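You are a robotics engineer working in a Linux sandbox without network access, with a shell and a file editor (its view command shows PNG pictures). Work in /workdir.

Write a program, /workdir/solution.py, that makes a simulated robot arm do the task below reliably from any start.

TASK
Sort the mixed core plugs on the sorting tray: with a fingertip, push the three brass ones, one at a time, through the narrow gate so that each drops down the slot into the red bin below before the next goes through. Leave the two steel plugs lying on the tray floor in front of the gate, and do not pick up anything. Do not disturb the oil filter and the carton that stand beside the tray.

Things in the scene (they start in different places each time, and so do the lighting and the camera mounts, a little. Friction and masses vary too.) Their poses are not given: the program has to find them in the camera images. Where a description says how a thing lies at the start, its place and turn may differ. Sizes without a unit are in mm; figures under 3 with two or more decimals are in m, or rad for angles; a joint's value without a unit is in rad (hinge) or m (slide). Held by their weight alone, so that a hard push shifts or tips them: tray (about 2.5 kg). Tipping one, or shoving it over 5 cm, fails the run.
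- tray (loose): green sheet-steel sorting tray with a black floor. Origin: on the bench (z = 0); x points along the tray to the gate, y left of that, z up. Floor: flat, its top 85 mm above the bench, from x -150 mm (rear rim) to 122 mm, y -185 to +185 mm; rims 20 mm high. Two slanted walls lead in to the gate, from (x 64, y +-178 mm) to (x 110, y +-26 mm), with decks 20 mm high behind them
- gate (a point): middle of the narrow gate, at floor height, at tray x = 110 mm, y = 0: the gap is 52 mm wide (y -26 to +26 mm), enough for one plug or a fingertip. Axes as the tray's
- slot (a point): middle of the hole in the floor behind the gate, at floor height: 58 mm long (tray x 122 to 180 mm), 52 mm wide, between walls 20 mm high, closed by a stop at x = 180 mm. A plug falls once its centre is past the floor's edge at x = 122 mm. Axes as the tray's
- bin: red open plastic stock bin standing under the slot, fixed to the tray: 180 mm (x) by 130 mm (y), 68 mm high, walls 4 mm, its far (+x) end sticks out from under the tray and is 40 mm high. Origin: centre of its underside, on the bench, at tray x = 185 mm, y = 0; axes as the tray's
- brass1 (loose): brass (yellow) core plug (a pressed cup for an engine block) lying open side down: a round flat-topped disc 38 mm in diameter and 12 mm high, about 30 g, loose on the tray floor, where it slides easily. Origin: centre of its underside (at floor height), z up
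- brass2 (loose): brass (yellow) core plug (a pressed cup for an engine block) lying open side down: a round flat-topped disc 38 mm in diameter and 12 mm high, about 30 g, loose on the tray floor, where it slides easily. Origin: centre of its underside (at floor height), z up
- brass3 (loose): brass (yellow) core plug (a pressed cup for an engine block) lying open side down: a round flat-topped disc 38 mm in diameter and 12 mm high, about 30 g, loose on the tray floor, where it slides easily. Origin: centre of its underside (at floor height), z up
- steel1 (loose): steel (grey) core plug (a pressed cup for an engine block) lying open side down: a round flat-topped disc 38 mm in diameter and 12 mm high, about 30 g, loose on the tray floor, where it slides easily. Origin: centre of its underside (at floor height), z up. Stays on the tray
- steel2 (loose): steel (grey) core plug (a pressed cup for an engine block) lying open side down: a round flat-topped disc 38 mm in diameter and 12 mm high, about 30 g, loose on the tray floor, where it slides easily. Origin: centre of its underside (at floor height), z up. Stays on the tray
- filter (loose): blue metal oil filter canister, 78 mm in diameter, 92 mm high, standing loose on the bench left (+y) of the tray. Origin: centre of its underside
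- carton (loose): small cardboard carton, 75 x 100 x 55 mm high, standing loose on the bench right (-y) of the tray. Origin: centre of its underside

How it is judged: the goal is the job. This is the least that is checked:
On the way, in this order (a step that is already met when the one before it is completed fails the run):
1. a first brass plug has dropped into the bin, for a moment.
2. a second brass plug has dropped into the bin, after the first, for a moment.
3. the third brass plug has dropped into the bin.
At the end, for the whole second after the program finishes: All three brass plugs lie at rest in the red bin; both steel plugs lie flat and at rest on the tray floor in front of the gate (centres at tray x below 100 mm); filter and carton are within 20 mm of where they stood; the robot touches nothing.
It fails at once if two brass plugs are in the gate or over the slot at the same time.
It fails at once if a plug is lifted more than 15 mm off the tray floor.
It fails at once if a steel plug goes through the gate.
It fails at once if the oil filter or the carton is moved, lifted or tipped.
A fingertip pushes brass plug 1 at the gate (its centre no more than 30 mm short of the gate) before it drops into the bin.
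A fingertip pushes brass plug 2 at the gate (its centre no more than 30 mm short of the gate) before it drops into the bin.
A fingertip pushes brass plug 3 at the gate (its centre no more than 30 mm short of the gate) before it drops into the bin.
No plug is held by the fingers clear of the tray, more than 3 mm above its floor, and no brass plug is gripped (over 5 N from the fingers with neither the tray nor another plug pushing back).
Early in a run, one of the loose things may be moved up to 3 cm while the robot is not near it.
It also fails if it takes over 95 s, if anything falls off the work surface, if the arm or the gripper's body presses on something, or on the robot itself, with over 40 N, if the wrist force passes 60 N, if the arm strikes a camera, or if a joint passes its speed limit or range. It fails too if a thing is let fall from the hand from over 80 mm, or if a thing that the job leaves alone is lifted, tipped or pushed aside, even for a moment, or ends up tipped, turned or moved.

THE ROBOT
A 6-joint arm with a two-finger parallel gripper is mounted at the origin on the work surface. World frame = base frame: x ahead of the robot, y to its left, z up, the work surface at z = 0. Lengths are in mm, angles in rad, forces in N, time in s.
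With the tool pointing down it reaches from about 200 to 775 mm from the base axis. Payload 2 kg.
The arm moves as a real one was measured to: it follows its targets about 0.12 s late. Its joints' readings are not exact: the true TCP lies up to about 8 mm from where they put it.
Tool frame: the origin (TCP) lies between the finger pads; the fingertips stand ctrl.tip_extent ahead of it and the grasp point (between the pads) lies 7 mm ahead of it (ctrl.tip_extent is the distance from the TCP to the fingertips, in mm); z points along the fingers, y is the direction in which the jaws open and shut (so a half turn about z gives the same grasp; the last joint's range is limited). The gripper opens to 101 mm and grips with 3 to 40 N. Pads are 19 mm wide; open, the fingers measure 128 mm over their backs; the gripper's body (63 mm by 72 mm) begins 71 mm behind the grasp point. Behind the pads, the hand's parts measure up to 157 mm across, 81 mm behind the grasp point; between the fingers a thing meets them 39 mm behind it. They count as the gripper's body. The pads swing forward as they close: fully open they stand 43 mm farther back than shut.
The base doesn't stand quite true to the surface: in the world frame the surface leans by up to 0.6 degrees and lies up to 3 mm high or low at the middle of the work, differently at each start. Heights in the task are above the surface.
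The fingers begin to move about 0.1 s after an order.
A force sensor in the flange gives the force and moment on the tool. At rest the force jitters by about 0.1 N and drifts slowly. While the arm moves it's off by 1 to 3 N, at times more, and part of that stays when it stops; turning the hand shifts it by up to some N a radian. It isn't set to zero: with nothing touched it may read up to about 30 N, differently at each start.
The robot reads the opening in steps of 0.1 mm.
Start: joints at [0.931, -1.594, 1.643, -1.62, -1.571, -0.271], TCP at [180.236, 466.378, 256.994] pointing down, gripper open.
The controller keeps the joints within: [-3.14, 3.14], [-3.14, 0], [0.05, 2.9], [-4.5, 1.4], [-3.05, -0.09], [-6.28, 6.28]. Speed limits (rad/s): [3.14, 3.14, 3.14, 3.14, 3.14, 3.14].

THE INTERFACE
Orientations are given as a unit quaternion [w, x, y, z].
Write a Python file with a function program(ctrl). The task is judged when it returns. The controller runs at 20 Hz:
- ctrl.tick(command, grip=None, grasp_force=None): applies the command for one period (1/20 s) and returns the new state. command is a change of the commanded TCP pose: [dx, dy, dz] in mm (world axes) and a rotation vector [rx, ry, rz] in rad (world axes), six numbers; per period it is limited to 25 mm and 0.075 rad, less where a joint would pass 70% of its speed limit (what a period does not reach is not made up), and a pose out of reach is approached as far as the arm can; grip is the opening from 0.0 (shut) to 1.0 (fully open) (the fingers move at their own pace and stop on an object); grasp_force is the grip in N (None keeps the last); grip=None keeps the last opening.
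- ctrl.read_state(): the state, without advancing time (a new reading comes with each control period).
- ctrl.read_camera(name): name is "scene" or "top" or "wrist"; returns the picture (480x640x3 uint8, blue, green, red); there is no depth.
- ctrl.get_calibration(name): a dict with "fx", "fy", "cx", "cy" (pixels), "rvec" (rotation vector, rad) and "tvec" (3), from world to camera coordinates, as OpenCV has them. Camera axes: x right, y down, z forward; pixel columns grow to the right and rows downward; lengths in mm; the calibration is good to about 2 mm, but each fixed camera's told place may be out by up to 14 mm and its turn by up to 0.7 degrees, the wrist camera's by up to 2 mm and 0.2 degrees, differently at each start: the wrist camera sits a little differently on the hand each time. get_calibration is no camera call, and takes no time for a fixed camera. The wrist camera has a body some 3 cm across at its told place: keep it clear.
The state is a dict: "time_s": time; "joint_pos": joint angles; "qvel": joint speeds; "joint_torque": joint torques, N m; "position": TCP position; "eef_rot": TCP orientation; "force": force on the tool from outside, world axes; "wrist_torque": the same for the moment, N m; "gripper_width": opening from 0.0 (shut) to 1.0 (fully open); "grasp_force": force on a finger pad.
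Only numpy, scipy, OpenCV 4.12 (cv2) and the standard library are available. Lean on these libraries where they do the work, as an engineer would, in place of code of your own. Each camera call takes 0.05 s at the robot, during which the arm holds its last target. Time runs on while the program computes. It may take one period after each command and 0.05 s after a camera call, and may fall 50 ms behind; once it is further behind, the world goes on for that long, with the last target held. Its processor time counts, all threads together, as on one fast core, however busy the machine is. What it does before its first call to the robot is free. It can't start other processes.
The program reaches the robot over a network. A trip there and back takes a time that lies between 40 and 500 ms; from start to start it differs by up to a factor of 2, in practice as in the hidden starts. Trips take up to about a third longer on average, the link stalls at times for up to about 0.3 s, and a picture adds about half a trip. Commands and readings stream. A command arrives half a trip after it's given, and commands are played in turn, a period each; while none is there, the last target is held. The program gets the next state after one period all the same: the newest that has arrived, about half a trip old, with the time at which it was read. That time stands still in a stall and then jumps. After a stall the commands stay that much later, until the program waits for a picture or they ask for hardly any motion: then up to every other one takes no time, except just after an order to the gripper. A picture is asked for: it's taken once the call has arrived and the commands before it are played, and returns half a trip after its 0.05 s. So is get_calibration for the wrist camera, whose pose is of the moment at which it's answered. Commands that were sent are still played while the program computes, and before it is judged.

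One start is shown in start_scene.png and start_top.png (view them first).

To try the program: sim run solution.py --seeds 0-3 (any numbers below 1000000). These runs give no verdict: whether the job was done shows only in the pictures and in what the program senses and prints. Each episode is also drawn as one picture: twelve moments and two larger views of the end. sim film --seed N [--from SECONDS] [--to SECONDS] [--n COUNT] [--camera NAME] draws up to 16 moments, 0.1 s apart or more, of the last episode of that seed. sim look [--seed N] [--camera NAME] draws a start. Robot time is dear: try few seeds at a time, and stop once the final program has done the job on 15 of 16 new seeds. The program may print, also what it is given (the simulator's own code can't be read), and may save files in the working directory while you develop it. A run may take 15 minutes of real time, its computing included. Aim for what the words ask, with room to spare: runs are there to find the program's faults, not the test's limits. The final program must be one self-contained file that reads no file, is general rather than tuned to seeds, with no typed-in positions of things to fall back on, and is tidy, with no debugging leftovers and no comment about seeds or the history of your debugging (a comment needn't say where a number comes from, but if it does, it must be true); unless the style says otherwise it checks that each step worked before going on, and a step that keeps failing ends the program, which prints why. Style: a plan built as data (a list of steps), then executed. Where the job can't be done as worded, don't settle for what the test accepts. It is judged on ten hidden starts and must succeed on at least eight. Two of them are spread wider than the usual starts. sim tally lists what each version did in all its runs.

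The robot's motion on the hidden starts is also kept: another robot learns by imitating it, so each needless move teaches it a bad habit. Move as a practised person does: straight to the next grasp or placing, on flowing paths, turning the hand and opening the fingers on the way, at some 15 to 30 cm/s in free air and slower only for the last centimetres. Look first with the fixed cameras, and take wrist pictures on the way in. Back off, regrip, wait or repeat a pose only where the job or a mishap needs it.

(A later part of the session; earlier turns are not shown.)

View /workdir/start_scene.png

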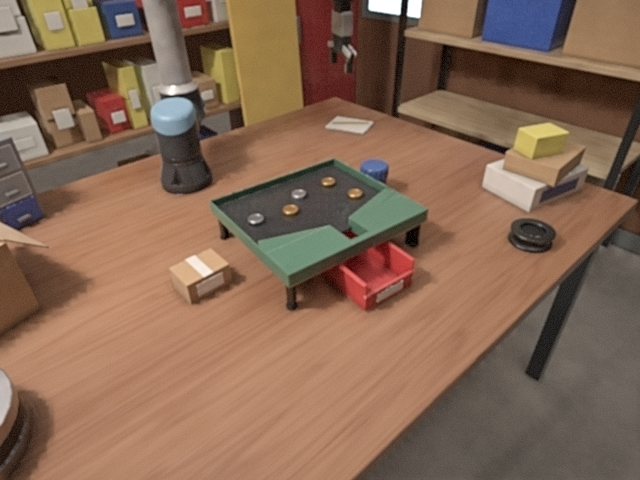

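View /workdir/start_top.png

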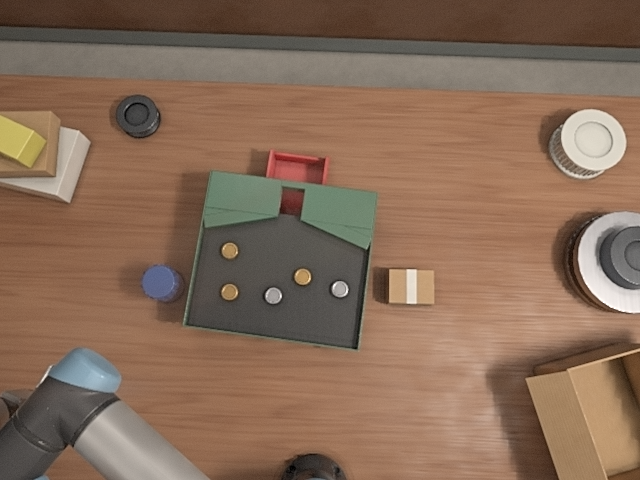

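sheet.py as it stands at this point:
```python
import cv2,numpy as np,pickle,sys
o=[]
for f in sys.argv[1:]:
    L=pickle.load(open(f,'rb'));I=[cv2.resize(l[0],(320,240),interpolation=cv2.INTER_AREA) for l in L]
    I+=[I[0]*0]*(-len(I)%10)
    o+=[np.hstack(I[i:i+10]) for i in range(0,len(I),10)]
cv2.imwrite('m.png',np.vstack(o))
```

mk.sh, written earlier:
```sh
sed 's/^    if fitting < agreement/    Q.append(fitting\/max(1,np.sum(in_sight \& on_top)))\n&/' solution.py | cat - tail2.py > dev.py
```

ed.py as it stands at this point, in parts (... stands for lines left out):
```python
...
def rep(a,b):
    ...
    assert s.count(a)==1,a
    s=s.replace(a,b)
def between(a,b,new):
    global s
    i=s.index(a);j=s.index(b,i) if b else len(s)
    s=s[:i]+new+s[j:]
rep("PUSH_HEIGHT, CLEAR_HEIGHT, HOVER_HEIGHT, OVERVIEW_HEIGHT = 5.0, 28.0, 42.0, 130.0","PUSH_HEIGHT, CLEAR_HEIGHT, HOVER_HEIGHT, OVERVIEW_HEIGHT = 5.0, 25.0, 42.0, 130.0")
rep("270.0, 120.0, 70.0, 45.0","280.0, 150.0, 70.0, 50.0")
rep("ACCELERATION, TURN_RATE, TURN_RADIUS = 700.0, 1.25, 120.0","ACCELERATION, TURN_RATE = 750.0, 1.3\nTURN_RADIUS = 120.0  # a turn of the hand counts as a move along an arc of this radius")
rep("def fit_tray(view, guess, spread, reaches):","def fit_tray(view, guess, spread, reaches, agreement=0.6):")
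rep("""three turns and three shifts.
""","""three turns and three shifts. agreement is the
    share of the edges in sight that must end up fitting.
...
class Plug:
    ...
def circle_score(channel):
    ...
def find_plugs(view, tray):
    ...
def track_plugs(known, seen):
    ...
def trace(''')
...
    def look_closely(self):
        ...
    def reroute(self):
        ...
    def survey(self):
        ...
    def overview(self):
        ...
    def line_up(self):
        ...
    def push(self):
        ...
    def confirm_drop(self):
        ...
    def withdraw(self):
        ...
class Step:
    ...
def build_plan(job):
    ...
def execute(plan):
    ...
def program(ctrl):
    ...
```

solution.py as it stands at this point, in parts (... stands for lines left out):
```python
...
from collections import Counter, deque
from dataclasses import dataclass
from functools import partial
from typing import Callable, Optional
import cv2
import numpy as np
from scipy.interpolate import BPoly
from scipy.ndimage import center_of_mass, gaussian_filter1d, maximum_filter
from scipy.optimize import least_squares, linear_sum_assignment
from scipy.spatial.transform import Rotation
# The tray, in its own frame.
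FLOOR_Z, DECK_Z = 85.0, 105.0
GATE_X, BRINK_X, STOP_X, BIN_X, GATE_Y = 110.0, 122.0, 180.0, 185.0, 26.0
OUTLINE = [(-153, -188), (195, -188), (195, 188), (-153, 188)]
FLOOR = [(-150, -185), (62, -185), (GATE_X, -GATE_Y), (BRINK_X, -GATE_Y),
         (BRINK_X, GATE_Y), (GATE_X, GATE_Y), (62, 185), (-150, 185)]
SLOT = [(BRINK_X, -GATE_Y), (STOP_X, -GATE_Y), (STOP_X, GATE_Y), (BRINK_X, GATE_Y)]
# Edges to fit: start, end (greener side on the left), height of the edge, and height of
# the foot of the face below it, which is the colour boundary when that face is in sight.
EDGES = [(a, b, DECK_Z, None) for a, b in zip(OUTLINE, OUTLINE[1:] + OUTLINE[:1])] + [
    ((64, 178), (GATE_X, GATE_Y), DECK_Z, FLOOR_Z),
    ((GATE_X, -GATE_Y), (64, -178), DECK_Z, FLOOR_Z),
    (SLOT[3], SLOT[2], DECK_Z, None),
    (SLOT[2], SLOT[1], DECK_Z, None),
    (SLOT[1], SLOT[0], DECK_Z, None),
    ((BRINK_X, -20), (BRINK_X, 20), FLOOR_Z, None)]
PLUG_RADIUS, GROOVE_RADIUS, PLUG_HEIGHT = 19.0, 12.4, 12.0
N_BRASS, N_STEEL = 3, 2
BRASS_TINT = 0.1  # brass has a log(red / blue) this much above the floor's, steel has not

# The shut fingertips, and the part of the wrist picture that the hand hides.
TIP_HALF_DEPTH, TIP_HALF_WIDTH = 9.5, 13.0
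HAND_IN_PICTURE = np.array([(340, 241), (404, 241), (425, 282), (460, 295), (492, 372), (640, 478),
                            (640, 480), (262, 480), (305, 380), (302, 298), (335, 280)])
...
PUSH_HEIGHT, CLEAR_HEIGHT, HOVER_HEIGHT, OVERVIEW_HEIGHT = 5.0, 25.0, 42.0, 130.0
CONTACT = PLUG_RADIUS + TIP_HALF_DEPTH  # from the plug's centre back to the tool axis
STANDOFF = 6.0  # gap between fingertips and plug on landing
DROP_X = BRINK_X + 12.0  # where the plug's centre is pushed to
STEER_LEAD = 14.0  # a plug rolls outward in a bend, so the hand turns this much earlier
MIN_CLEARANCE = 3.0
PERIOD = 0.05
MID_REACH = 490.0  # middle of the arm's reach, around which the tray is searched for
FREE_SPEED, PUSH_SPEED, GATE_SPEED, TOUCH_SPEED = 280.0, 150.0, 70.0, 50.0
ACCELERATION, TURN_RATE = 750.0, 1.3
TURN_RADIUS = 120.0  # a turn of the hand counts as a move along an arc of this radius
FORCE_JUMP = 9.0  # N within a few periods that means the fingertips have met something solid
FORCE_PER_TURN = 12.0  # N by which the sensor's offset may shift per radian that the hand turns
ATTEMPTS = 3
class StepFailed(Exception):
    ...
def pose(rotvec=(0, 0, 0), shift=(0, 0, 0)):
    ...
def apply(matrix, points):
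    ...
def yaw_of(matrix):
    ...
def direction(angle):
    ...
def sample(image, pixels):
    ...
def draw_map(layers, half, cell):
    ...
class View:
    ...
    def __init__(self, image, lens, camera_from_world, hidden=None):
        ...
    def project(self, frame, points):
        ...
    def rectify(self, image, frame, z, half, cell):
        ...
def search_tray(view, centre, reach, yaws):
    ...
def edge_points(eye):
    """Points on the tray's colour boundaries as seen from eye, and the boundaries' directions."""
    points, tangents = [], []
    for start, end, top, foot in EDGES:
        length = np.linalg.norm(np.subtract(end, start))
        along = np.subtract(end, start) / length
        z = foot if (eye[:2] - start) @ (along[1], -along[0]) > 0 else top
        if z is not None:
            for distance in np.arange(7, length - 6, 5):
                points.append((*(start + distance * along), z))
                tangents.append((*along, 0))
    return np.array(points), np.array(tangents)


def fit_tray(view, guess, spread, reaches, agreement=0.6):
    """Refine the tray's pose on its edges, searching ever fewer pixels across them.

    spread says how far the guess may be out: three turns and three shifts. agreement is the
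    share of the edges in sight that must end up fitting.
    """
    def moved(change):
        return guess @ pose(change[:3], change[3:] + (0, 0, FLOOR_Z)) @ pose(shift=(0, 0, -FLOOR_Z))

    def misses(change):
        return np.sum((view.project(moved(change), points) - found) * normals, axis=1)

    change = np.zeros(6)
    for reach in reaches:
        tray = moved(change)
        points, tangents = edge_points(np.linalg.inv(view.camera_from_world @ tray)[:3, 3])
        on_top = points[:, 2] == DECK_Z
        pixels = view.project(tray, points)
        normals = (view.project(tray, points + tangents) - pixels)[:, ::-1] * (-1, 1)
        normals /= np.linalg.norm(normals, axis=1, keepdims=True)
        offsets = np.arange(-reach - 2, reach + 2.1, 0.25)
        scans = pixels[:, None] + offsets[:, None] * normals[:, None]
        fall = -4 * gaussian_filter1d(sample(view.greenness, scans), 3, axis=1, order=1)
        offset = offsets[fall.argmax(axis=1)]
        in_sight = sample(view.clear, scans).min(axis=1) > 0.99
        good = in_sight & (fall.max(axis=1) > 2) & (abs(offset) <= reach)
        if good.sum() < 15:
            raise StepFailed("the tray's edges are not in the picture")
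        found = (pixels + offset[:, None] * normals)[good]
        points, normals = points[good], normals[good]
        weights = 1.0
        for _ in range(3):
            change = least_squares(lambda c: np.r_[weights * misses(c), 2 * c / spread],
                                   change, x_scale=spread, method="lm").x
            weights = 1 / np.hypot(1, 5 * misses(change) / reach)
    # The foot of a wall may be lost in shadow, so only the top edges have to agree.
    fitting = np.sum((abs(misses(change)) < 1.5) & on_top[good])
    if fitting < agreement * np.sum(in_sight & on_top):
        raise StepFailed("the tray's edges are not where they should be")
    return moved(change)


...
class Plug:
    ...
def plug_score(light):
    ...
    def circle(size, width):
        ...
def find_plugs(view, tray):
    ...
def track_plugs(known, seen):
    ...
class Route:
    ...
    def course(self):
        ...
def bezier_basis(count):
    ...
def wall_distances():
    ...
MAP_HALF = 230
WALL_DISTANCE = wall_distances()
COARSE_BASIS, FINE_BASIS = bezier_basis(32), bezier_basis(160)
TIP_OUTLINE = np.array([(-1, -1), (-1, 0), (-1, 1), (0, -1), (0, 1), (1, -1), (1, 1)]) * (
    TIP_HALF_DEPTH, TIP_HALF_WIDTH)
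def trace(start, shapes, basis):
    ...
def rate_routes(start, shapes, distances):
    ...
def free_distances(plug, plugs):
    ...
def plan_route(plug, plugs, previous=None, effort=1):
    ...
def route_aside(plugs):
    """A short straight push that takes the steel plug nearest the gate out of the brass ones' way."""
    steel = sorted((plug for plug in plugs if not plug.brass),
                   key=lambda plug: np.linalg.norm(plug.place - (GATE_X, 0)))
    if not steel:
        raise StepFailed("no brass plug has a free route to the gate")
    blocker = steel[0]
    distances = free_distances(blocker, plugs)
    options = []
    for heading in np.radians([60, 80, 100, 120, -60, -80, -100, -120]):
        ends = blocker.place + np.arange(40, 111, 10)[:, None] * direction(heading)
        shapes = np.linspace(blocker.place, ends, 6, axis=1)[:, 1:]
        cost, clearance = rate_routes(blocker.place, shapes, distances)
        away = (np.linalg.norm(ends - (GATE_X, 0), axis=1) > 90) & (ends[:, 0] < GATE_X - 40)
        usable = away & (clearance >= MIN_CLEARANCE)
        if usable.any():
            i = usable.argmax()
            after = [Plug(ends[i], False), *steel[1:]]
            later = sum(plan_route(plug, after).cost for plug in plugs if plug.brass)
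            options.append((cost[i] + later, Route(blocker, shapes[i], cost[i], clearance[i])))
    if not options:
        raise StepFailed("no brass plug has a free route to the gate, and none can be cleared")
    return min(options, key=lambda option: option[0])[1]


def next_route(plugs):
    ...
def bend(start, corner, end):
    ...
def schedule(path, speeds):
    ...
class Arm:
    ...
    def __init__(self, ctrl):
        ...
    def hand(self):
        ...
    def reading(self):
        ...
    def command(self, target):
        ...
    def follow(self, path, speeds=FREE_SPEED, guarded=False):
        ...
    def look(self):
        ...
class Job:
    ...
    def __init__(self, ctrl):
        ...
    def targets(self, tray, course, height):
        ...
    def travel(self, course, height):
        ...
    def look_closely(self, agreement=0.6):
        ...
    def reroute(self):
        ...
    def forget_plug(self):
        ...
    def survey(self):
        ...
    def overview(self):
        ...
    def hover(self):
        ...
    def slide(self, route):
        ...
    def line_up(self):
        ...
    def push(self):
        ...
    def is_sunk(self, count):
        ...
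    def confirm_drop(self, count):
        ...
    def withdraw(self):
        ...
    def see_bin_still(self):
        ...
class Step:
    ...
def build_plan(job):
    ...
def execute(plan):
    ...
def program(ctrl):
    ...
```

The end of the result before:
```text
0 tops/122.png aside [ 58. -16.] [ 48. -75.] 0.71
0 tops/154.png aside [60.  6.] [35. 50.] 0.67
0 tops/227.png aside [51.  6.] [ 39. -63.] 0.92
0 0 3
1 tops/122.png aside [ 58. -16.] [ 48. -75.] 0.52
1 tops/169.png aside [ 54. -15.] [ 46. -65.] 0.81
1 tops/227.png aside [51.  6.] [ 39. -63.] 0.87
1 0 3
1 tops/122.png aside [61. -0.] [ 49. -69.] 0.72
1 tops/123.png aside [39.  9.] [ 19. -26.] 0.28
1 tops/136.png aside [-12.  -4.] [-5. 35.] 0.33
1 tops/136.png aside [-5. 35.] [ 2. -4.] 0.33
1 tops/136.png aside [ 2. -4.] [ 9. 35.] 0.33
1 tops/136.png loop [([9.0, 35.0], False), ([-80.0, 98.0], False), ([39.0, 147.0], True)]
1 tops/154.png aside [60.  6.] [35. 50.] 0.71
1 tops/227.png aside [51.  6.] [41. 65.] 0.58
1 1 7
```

```bash
cd /workdir; cat > ed8.py <<'E'
exec(open('ed.py').read().split('rep("PUSH_HEIGHT')[0])
between("            later = sum(","    if not options",'''            later = [plan_route(plug, after) for plug in plugs if plug.brass]
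            if any(route.clearance >= MIN_CLEARANCE for route in later):
                options.append((cost[i] + sum(route.cost for route in later),
                                Route(blocker, shapes[i], cost[i], clearance[i])))
''')
open('solution.py','w').write(s)
E
python3 ed8.py; sh mk.sh; mv data/s_* data/old; sim run dev.py --seeds 122,154,227,169,191,213 | grep -v drawn; sed -i 's/%10/%12/;s/i+10/i+12/;s/len(I),10/len(I),12/' sheet.py; python3 sheet.py data/s_*
```

View /workdir/m.png

```text
seed 122: ran (28.67 s, 0.89 s of it while the program computed)
  peaks (forces smoothed over 0.04 s; joint_speed as a share of its limit): {'wrist_N': 1.99, 'joint_speed': 0.44}
  printed:
     0.69 survey [484.1 -90.9   1.2] -13.7 [(-54, -101, 'B'), (-62, -19, 's'), (-18, 137, 'B'), (-87, 71, 'B'), (59, -16, 's')]
     3.99 overview [503.  -89.5   1.3] -14.3 [(-54, -102, 'B'), (-62, -19, 's'), (-17, 138, 'B'), (-87, 71, 'B'), (60, -16, 's')]
     9.45 line up on brass plug 1 [-86.2  70.4] clr 7.0 head -27 [-1.1  0.7  0. ] | jump 3.0
    14.23 line up on brass plug 2 [ -54.3 -101.8] clr 6.8 head 52 [ 0.7 -3.   0.3] | jump 3.5
    line up on brass plug 3 failed: the tray's edges are not where they should be
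    21.64 line up on brass plug 3 [-19.1 138.3] clr 6.5 head -44 [1.6 0.8 0.2] | jump 3.6
    26.19 withdraw | 26.51 see the bin still | True moved [(0.6, 'B', True), (0.7, 's', False), (1.6, 'B', True), (0.6, 'B', True), (56.9, 's', True)]
    Q [1.0, 0.99, 1.0, 0.87, 0.99, 0.86, 1.0, 0.87, 0.65, 1.0, 1.0, 0.8, 0.93]
seed 154: ran (28.52 s, 1.2 s of it while the program computed)
  peaks (forces smoothed over 0.04 s; joint_speed as a share of its limit): {'wrist_N': 1.34, 'joint_speed': 0.48}
  printed:
     0.92 survey [506.6 -28.8  -2.1] -13.8 [(29, -94, 'B'), (-52, -27, 'B'), (-41, 41, 's'), (60, 6, 's'), (-90, -94, 'B')]
     4.01 overview [528.8 -38.6   0.8] -14.5 [(28, -94, 'B'), (-52, -27, 'B'), (-41, 42, 's'), (59, 7, 's'), (-90, -94, 'B')]
     9.87 line up on brass plug 1 [-52.3 -26.8] clr 7.0 head 15 [-1.3 -0.5  0. ] | jump 2.6
    line up on brass plug 2 failed: the tray's edges are not where they should be
    17.09 line up on brass plug 2 [ 28.7 -94.5] clr 6.7 head 70 [-0.  -1.3  0. ] | jump 2.7
    21.87 line up on brass plug 3 [-89.5 -94.5] clr 6.9 head 34 [-1.2 -2.2  0. ] | jump 2.9
    26.11 withdraw | 26.41 see the bin still | True moved [(0.2, 'B', True), (0.3, 'B', True), (1.0, 's', False), (48.3, 's', True), (0.4, 'B', True)]
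    Q [1.0, 0.97, 1.0, 0.68, 1.0, 0.85, 0.53, 0.99, 1.0, 0.92, 1.0, 0.98, 0.99]
seed 227: ran (26.87 s, 1.13 s of it while the program computed)
  peaks (forces smoothed over 0.04 s; joint_speed as a share of its limit): {'wrist_N': 1.12, 'joint_speed': 0.43}
  printed:
     0.83 survey [507.3 -51.8   5.1] -6.2 [(-94, 136, 'B'), (52, 6, 's'), (-84, -10, 'B'), (-55, -76, 'B'), (32, -119, 's')]
     3.99 overview [524.7 -52.3   3.5] -6.5 [(-93, 137, 'B'), (53, 6, 's'), (-84, -10, 'B'), (-54, -76, 'B'), (33, -119, 's')]
     9.99 line up on brass plug 1 [-82.7  -9.5] clr 7.0 head 3 [-0.8 -0.7 -0. ] | jump 4.2
    14.53 line up on brass plug 2 [-54.7 -75.7] clr 7.0 head 47 [ 1.  -2.1  0.2] | jump 3.9
    19.62 line up on brass plug 3 [-93.5 137.3] clr 6.9 head -45 [-1.6  1.4  0. ] | jump 2.7
    24.33 withdraw | 24.67 see the bin still | True moved [(1.3, 'B', True), (67.9, 's', True), (1.1, 'B', True), (0.7, 'B', True), (1.2, 's', True)]
    Q [1.0, 0.99, 0.99, 0.71, 1.0, 1.0, 1.0, 1.0, 0.98, 0.97, 1.0]
seed 169: ran (25.56 s, 0.62 s of it while the program computed)
  peaks (forces smoothed over 0.04 s; joint_speed as a share of its limit): {'wrist_N': 1.79, 'joint_speed': 0.48}
  printed:
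     0.33 survey [509.7  46.5  -6.4] 9.6 [(-76, -50, 'B'), (-78, -127, 'B'), (32, -26, 's'), (-10, 126, 'B'), (-30, 34, 's')]
     3.08 overview [522.4  36.6   0.7] 8.7 [(-76, -49, 'B'), (-80, -127, 'B'), (33, -25, 's'), (-9, 127, 'B'), (-29, 35, 's')]
     4.42 line up on brass plug 1 [ -9.8 127.3] clr 6.6 head -63 [-0.1  0.3 -0.3] | jump 3.8
     9.92 line up on brass plug 2 [-77.1 -49.6] clr 6.5 head 114 [ 0.7 -3.   0.3] | jump 4.5
    17.27 line up on brass plug 3 [ -79.3 -127.7] clr 3.6 head 5 [ 1.2 -2.4  0. ] | jump 3.7
    23.12 withdraw | 23.42 see the bin still | True moved [(1.0, 'B', True), (0.9, 'B', True), (1.0, 's', False), (1.1, 'B', True), (1.1, 's', False)]
    Q [1.0, 1.0, 0.87, 0.85, 1.0, 0.83, 1.0, 0.8, 0.99]
seed 191: ran (25.95 s, 0.48 s of it while the program computed)
  peaks (forces smoothed over 0.04 s; joint_speed as a share of its limit): {'wrist_N': 1.9, 'joint_speed': 0.45}
  printed:
     0.39 survey [567.7  50.7  12. ] -4.3 [(-103, -14, 'B'), (-31, 17, 's'), (-68, 79, 'B'), (37, 13, 's'), (-45, -136, 'B')]
     3.50 overview [572.9  44.2   6. ] -5.6 [(-101, -14, 'B'), (-29, 17, 's'), (-67, 80, 'B'), (38, 13, 's'), (-45, -136, 'B')]
     4.83 line up on brass plug 1 [ -43.8 -136.5] clr 5.6 head 34 [ 0.5 -1.5 -0. ] | jump 3.2
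    10.15 line up on brass plug 2 [-101.5  -14.5] clr 5.5 head -52 [-0.8  0.2 -0. ] | jump 3.7
    16.73 line up on brass plug 3 [-67.7  79.5] clr 5.3 head -108 [-1.1  0.5  0.4] | jump 3.9
    23.57 withdraw | 23.85 see the bin still | True moved [(1.5, 'B', True), (0.5, 's', False), (0.8, 'B', True), (0.5, 's', False), (1.0, 'B', True)]
    Q [1.0, 0.96, 1.0, 0.9, 0.91, 0.91, 0.91, 0.92, 0.97]
seed 213: ran (22.97 s, 0.38 s of it while the program computed)
  peaks (forces smoothed over 0.04 s; joint_speed as a share of its limit): {'wrist_N': 1.92, 'joint_speed': 0.46}
  printed:
     0.24 survey [518.8 125.4   7.1] -4.2 [(-49, 38, 's'), (-99, 101, 'B'), (-69, -116, 'B'), (-11, 128, 'B'), (47, -23, 's')]
     3.01 overview [534.6 113.3   4.1] -5.6 [(-49, 38, 's'), (-99, 101, 'B'), (-69, -116, 'B'), (-10, 129, 'B'), (47, -23, 's')]
     4.28 line up on brass plug 1 [-13.8 128.8] clr 5.5 head -54 [2.  1.2 0.1] | jump 4.0
     9.30 line up on brass plug 2 [-98.9 101.9] clr 5.4 head -3 [-0.7 -0.8 -0. ] | jump 3.0
    14.82 line up on brass plug 3 [ -67.6 -115.7] clr 5.5 head 58 [ 1.2 -3.5  0. ] | jump 3.6
    20.48 withdraw | 20.80 see the bin still | True moved [(1.5, 's', False), (1.1, 'B', True), (1.2, 'B', True), (2.5, 'B', True), (0.9, 's', False)]
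    Q [1.0, 0.97, 0.97, 0.73, 1.0, 0.72, 1.0, 0.73, 0.87]
6 run
```

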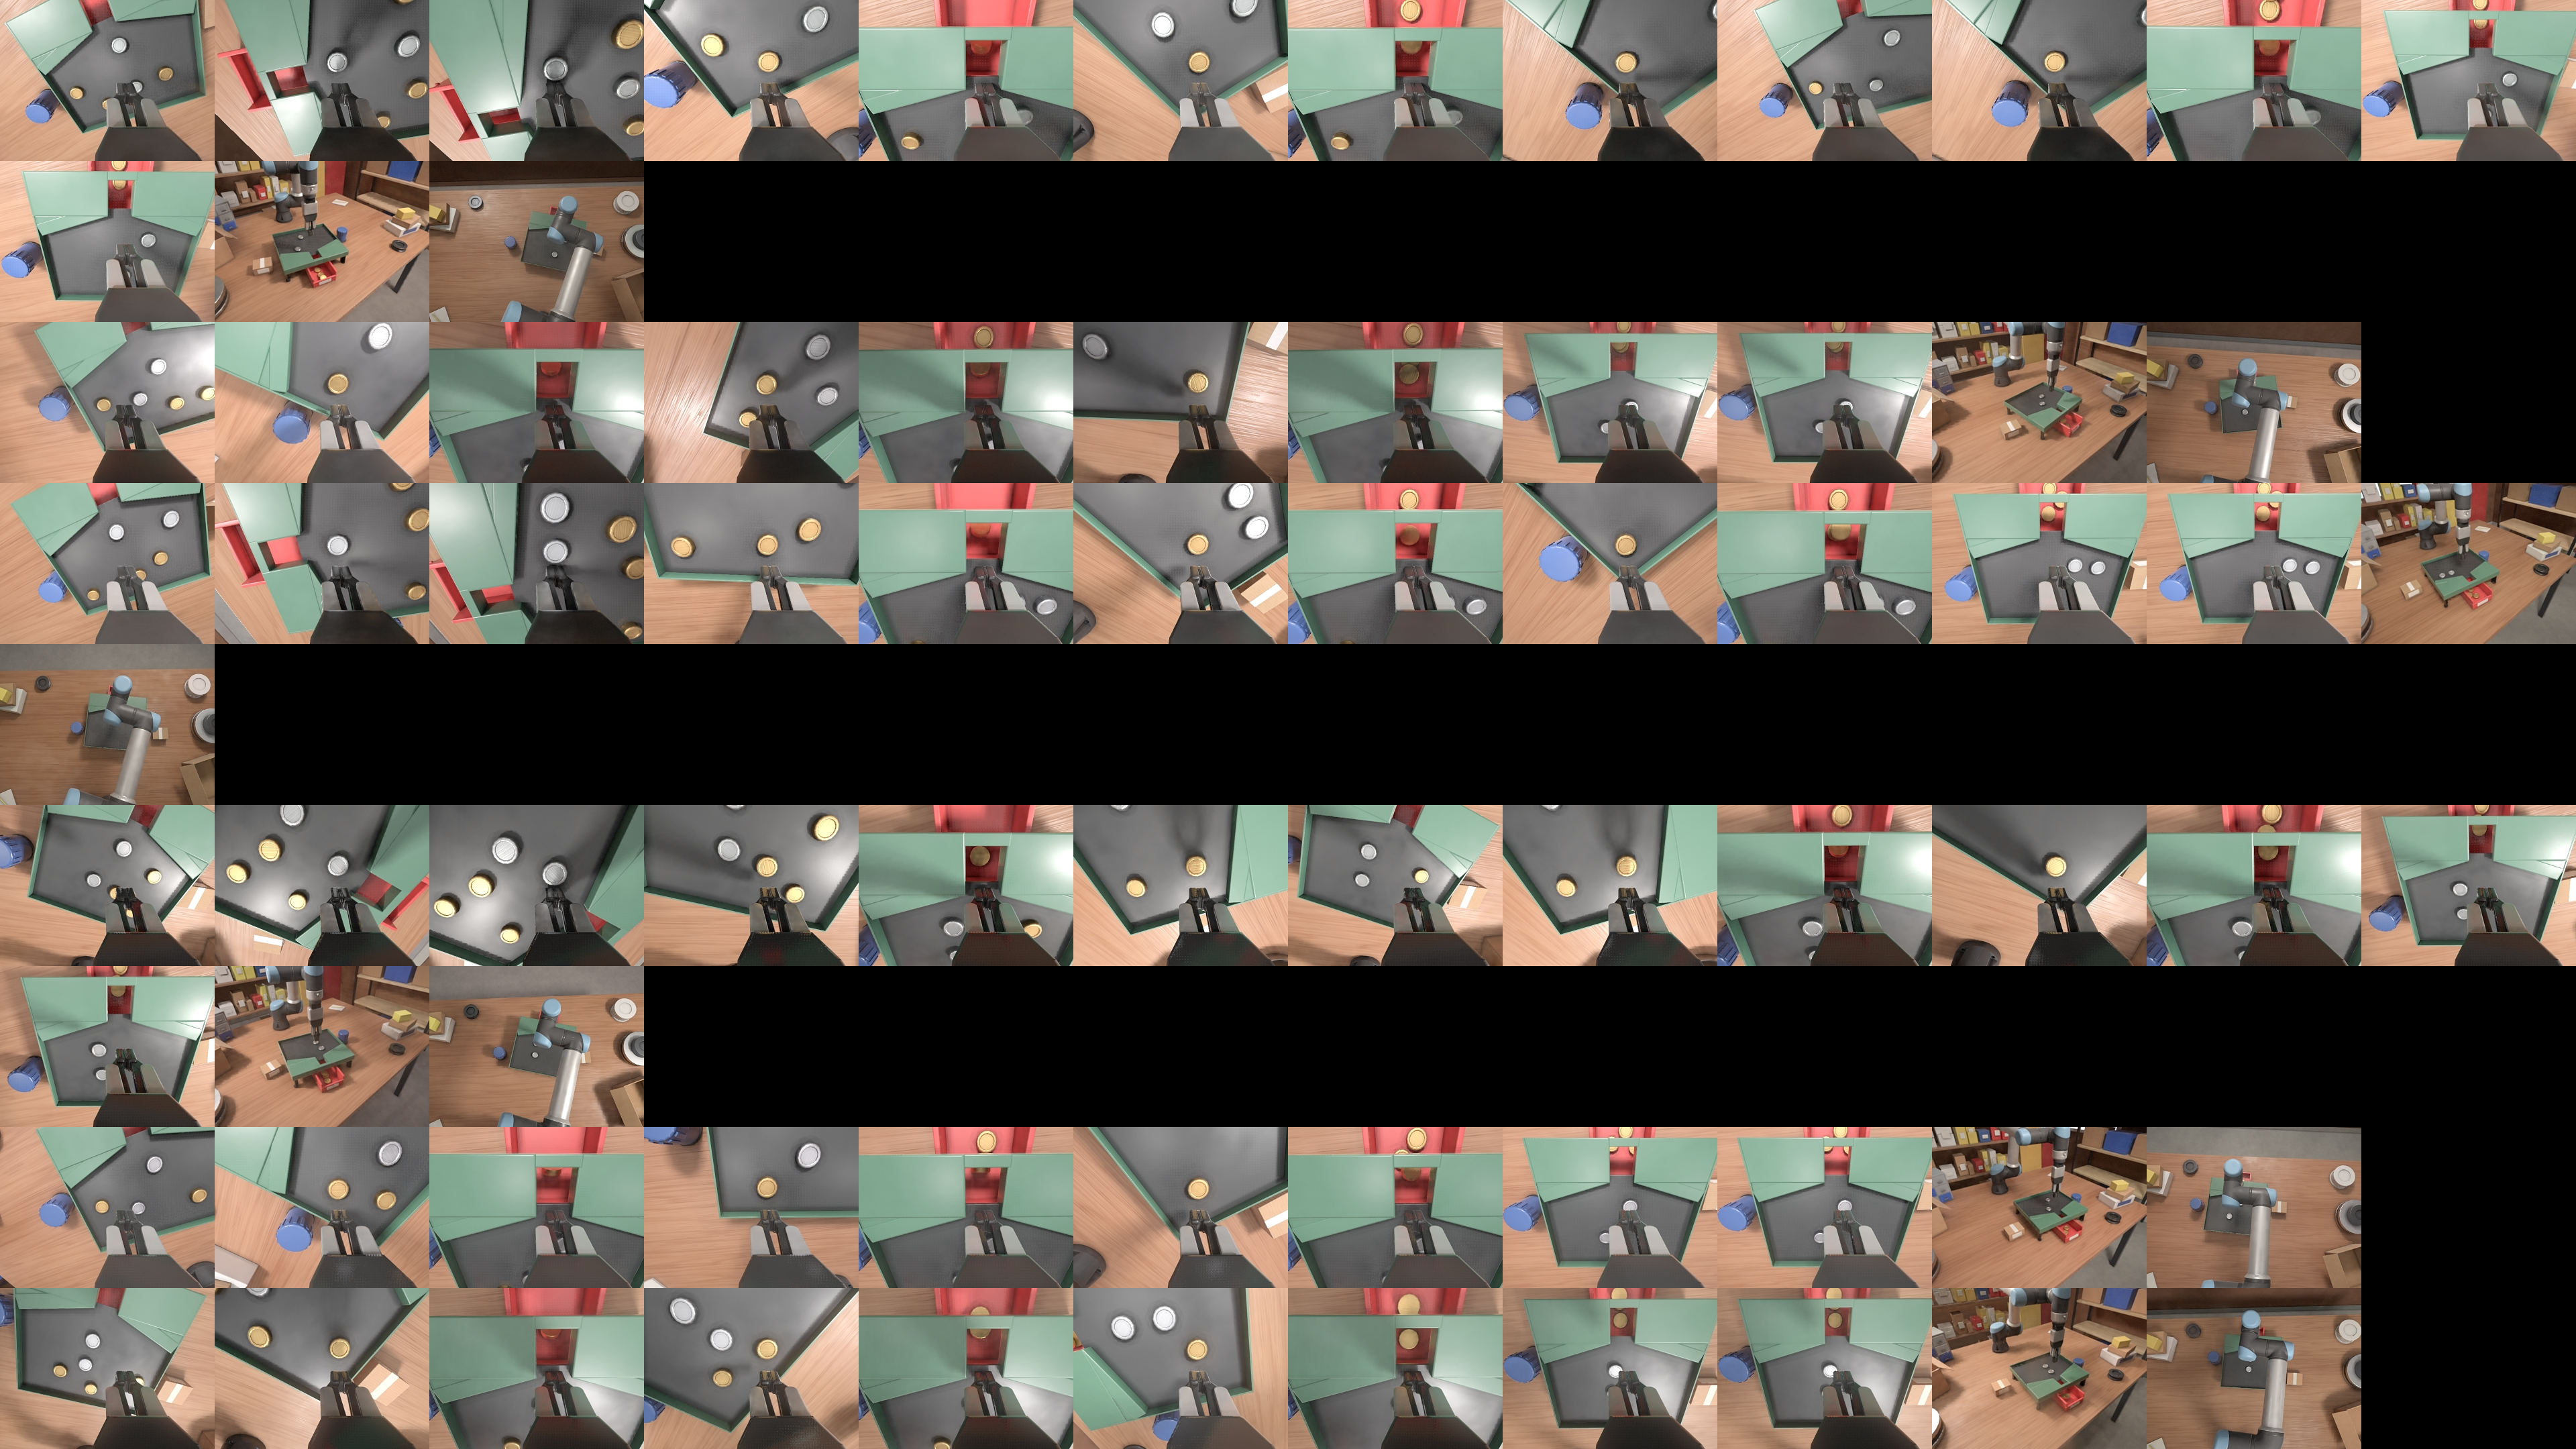

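```bash
cd /workdir; cat > t2.py <<'E'
import solution as S,numpy as np,cv2,pickle,glob,sys
from scipy.spatial.transform import Rotation
np.set_printoptions(precision=2,suppress=True,linewidth=200)
src=open('solution.py').read().replace("    if fitting < agreement","    Q.append((fitting/np.sum(in_sight&on_top),view.project(moved(change),edge_points(np.linalg.inv(view.camera_from_world @ tray)[:3, 3])[0])[in_sight],found[abs(misses(change))<1.5],change))\n    if fitting < agreement")
S.Q=[];exec(src,S.__dict__);o=[]
for f in glob.glob(sys.argv[1]):
    L=[l for l in pickle.load(open(f,'rb')) if len(l)>1];x,y=f[:-4].split('_')[-2:]
    for i,(im,K,E,t) in enumerate(L):
        v=S.View(im,dict(fx=K[0,0],fy=K[1,1],cx=K[0,2],cy=K[1,2]),E,S.HAND_IN_PICTURE)
        if i==0:T=T2=S.fit_tray(v,S.search_tray(v,(int(x),int(y)),80,np.radians(np.arange(-30,31,3))),np.array([0.015, 0.015, 0.1, 20, 20, 10]), (16, 8, 4, 2.5));print(f,np.degrees(Rotation.from_matrix(T[:3,:3]).as_euler('xyz')))
        else:T2=S.fit_tray(v,T,np.array([0.002, 0.002, 0.006, 2.5, 2.5, 0.4]),(10,4,2.5),0)
        q,a,b,ch=S.Q[-1]
        if q<.8:
            S.fit_tray(v,T,np.array([0.006, 0.006, 0.01, 3, 3, 2]),(12,8,4,2.5),0);k=np.array([57,57,57,1,1,1])
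            print(i,round(q,2),ch*k,'loose',round(S.Q[-1][0],2),S.Q[-1][3]*k)
            im=im.copy()
            for p in a:cv2.circle(im,tuple(p.astype(int)),2,(0,0,255),-1)
            for p in b:cv2.circle(im,tuple(p.astype(int)),2,(255,0,0),-1)
            cv2.putText(im,'%s %d %.2f'%(x,i,q),(10,470),0,.8,(255,255,0),2);o.append(im)
print(len(o));o=o[:9];o+=[o[0]*0]*(-len(o)%3)
cv2.imwrite('m.png',np.vstack([np.hstack(o[i:i+3]) for i in range(0,len(o),3)]))
E
python3 t2.py 'data/s_*'
```

View /workdir/m.png

```text
data/s_572_44.pkl [ 0.1  -1.46 -5.6 ]
data/s_502_-89.pkl [ -0.26  -1.48 -14.33]
7 0.65 [ 0.03  0.04 -0.13 -1.16  1.7   0.2 ] loose 1.0 [ 0.13  0.14 -0.11  0.07  0.83  2.31]
9 0.66 [ 0.03  0.03 -0.03 -0.29  1.32  0.2 ] loose 1.0 [0.12 0.1  0.   0.78 0.49 2.12]
data/s_528_-37.pkl [  0.25  -1.01 -14.48]
2 0.68 [ 0.02  0.02 -0.04 -1.29  0.08 -0.17] loose 1.0 [-0.06  0.26 -0.09 -0.32 -0.58 -1.1 ]
5 0.53 [-0.    0.01  0.12  0.   -0.7   0.01] loose 1.0 [-0.09  0.16  0.06  4.29  3.57  5.2 ]
data/s_522_36.pkl [ 0.27 -0.64  8.72]
6 0.8 [-0.07  0.01 -0.33  0.97  0.61 -0.26] loose 0.96 [-0.19 -0.14 -0.09  0.51  1.33 -1.66]
data/s_524_-52.pkl [ 0.37 -1.12 -6.55]
2 0.69 [-0.01  0.05  0.62  0.93 -0.31 -0.18] loose 0.98 [ 0.19  0.25  0.45  2.7   2.05 -2.15]
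data/s_534_113.pkl [ 0.76 -1.02 -5.57]
2 0.73 [-0.08  0.02 -0.52  0.18  1.06 -0.25] loose 0.88 [-0.32 -0.18 -0.31 -0.22  1.46 -1.5 ]
4 0.74 [-0.09  0.02 -0.49  0.14  1.28 -0.28] loose 0.88 [-0.31 -0.16 -0.32 -0.3   1.5  -1.66]
6 0.74 [-0.08  0.02 -0.54  0.2   1.18 -0.24] loose 0.88 [-0.32 -0.16 -0.33 -0.27  1.52 -1.63]
9
```

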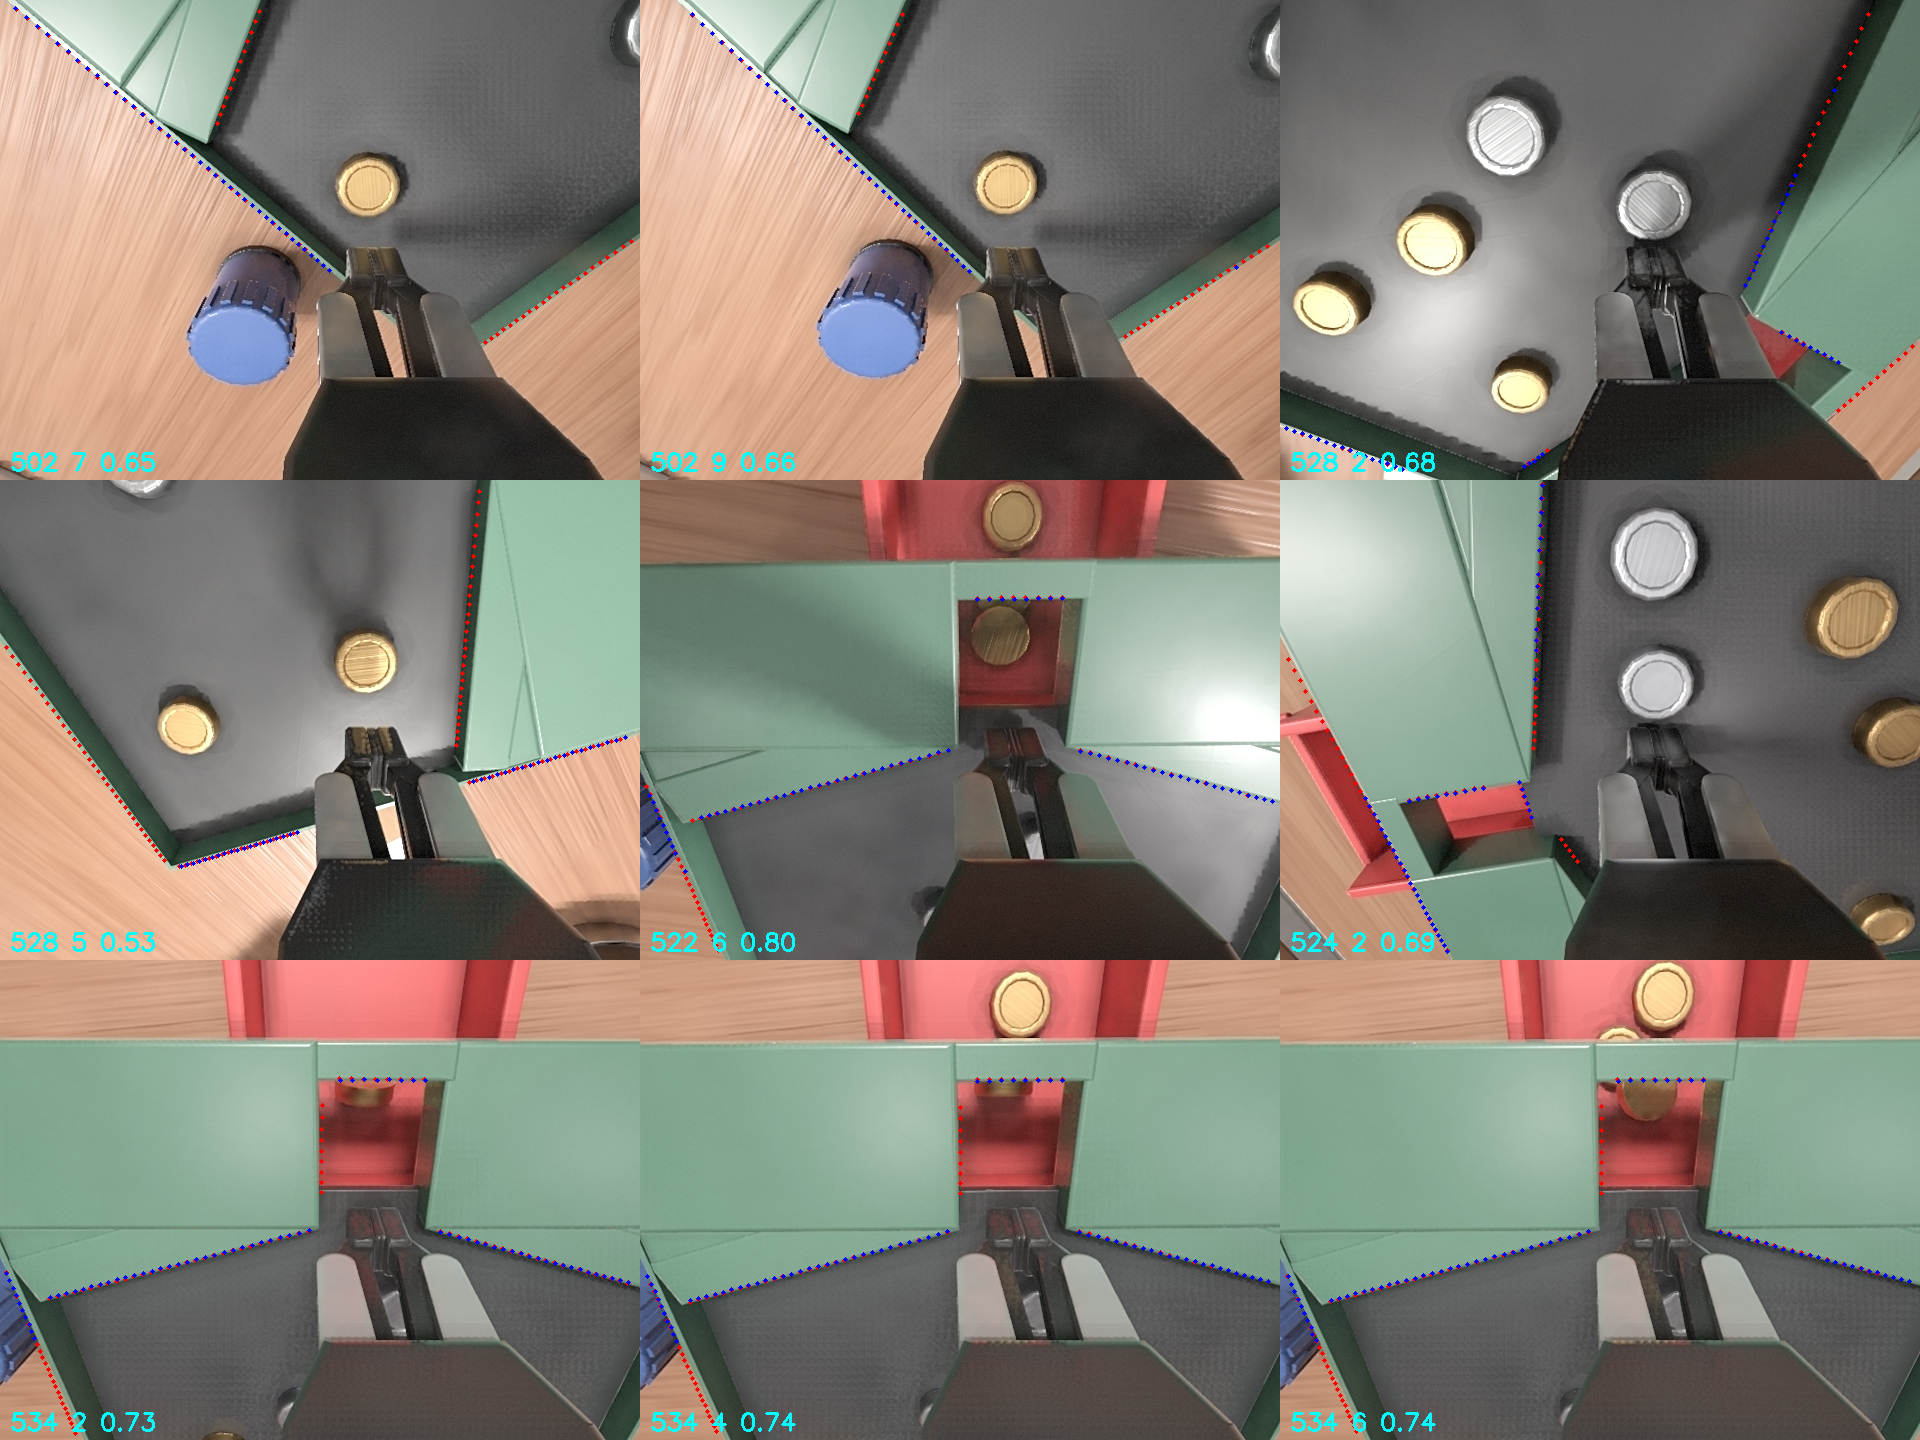

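```bash
cd /workdir; cp solution.py old_solution.py; cat > ed9.py <<'E'
exec(open('ed.py').read().split('rep("PUSH_HEIGHT')[0])
between("# Edges to fit","PLUG_RADIUS,",'''# Edges to fit: start, end (with the greener side on the left) and height.
EDGES = [(a, b, DECK_Z) for a, b in zip(OUTLINE, OUTLINE[1:] + OUTLINE[:1])] + [
    ((64, 178), (GATE_X, GATE_Y), DECK_Z), ((GATE_X, -GATE_Y), (64, -178), DECK_Z),
    (SLOT[3], SLOT[2], DECK_Z), (SLOT[2], SLOT[1], DECK_Z), (SLOT[1], SLOT[0], DECK_Z),
    ((BRINK_X, -20), (BRINK_X, 20), FLOOR_Z)]
''')
rep("Points on the tray's colour boundaries as seen from eye, and the boundaries' directions.","Points and directions of the edges that stand in outline, their faces turned from the eye.")
rep("for start, end, top, foot in EDGES","for start, end, z in EDGES")
rep("""        z = foot if (eye[:2] - start) @ (along[1], -along[0]) > 0 else top
        if z is not None:""","""        if (eye[:2] - start) @ (along[1], -along[0]) < 0.03 * (eye[2] - z):""")
rep("        on_top = points[:, 2] == DECK_Z\n","")
between("    # The foot of a wall","        raise StepFailed(\"the tray's edges are not where",'''    fitting = np.sum(abs(misses(change)) < 2)
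    if fitting < agreement * in_sight.sum():
''')
rep("[0.002, 0.002, 0.006, 2.5, 2.5, 0.4]","[0.003, 0.003, 0.006, 2.5, 2.5, 0.7]")
open('solution.py','w').write(s)
E
python3 ed9.py
cat > t2.py <<'E'
import solution as S,old_solution as O,numpy as np,cv2,pickle,glob,sys
from scipy.spatial.transform import Rotation
np.set_printoptions(precision=2,suppress=True,linewidth=220)
src=open('solution.py').read().replace("    if fitting < agreement","    Q.append((fitting/np.sum(in_sight),points,misses(change),change))\n    if fitting < agreement")
S.Q=[];exec(src,S.__dict__);R=[]
def mk(l):im,K,E,t=l;return S.View(im,dict(fx=K[0,0],fy=K[1,1],cx=K[0,2],cy=K[1,2]),E,S.HAND_IN_PICTURE)
sp=np.array([0.015, 0.015, 0.1, 20, 20, 10]);pts=[[-120,130,85],[-120,-130,85],[100,0,85]]
for f in glob.glob('data/s_*')+glob.glob('data/old/s_*'):
    L=[l for l in pickle.load(open(f,'rb')) if len(l)>1];x,y=f[:-4].split('_')[-2:]
    v=mk(L[0]);r=S.search_tray(v,(int(x),int(y)),80,np.radians(np.arange(-30,31,3)))
    T=S.fit_tray(v,r,sp,(16,8,4,2.5));To=O.fit_tray(v,r,sp,(16,8,4,2.5));qs=[S.Q[-1][0]];dz=[]
    for l in L[1:]:
        S.fit_tray(mk(l),T,np.array([0.003, 0.003, 0.006, 2.5, 2.5, 0.7]),(10,4,2.5),0);qs.append(S.Q[-1][0]);dz.append(S.Q[-1][3][5])
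    Tl=S.fit_tray(mk(L[-1]),T,sp,(8,4,2.5),0)
    if S.apply(np.linalg.inv(T),L[-1][3][:3])[2]>150:R.append(np.c_[S.Q[-1][1],S.Q[-1][2]])
    print(x,'z-old',(S.apply(T,pts)-S.apply(To,pts))[:,2],'z-last',(S.apply(T,pts)-S.apply(Tl,pts))[:,2],'minQ %.2f'%min(qs),np.argmin(qs),'dz %.1f %.1f'%(min(dz),max(dz)))
R=np.vstack(R)
for a,b,z in S.EDGES:
    a=np.array(a,float);d=b-a;n=np.linalg.norm(d);d/=n;t=(R[:,:2]-a)@d;m=(abs((R[:,:2]-a)@[d[1],-d[0]])<.01)&(t>0)&(t<n)
    print(a,b,[round(float(np.median(R[m&(t>=n*k/4)&(t<n*(k+1)/4),3])),1) if (m&(t>=n*k/4)&(t<n*(k+1)/4)).any() else None for k in range(4)])
E
python3 t2.py
```

```text
572 z-old [ 0.01 -0.22  0.03] z-last [-0.21  0.85 -0.06] minQ 0.93 2 dz -0.1 0.5
502 z-old [ 0.19 -0.25  0.01] z-last [0.45 0.49 0.2 ] minQ 0.97 10 dz -0.4 0.3
528 z-old [-0.87 -0.38 -0.2 ] z-last [0.57 0.8  0.08] minQ 0.98 4 dz -0.3 0.1
522 z-old [-0.86 -0.25 -0.05] z-last [1.16 0.33 0.22] minQ 0.98 4 dz -0.9 0.2
524 z-old [-0.01 -0.24  0.13] z-last [0.5  0.27 0.2 ] minQ 0.99 10 dz -0.5 0.1
534 z-old [-1.77 -0.86 -0.26] z-last [ 1.83 -0.25 -0.99] minQ 0.97 0 dz -0.6 0.5
494 z-old [-0.23  0.12 -0.05] z-last [0.64 0.69 0.56] minQ 0.55 11 dz -0.1 1.0
498 z-old [-0.19  0.04 -0.02] z-last [-0.31 -0.2  -0.08] minQ 0.97 2 dz -0.2 0.2
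489 z-old [-0.41  0.1   0.05] z-last [-0.51 -0.12 -0.18] minQ 0.93 4 dz -0.4 0.7
525 z-old [-0.16 -0.1   0.12] z-last [1.31 1.22 1.19] minQ 0.97 6 dz -0.8 0.0
559 z-old [ 0.01 -0.01  0.03] z-last [-0.04 -0.11  0.54] minQ 0.90 3 dz -0.8 0.6
Traceback (most recent call last):
  File "/workdir/t2.py", line 13, in <module>
    S.fit_tray(mk(l),T,np.array([0.003, 0.003, 0.006, 2.5, 2.5, 0.7]),(10,4,2.5),0);qs.append(S.Q[-1][0]);dz.append(S.Q[-1][3][5])
    ~~~~~~~~~~^^^^^^^^^^^^^^^^^^^^^^^^^^^^^^^^^^^^^^^^^^^^^^^^^^^^^^^^^^^^^^^^^^^^^
  File "<string>", line 184, in fit_tray
solution.StepFailed: the tray's edges are not in the picture
```

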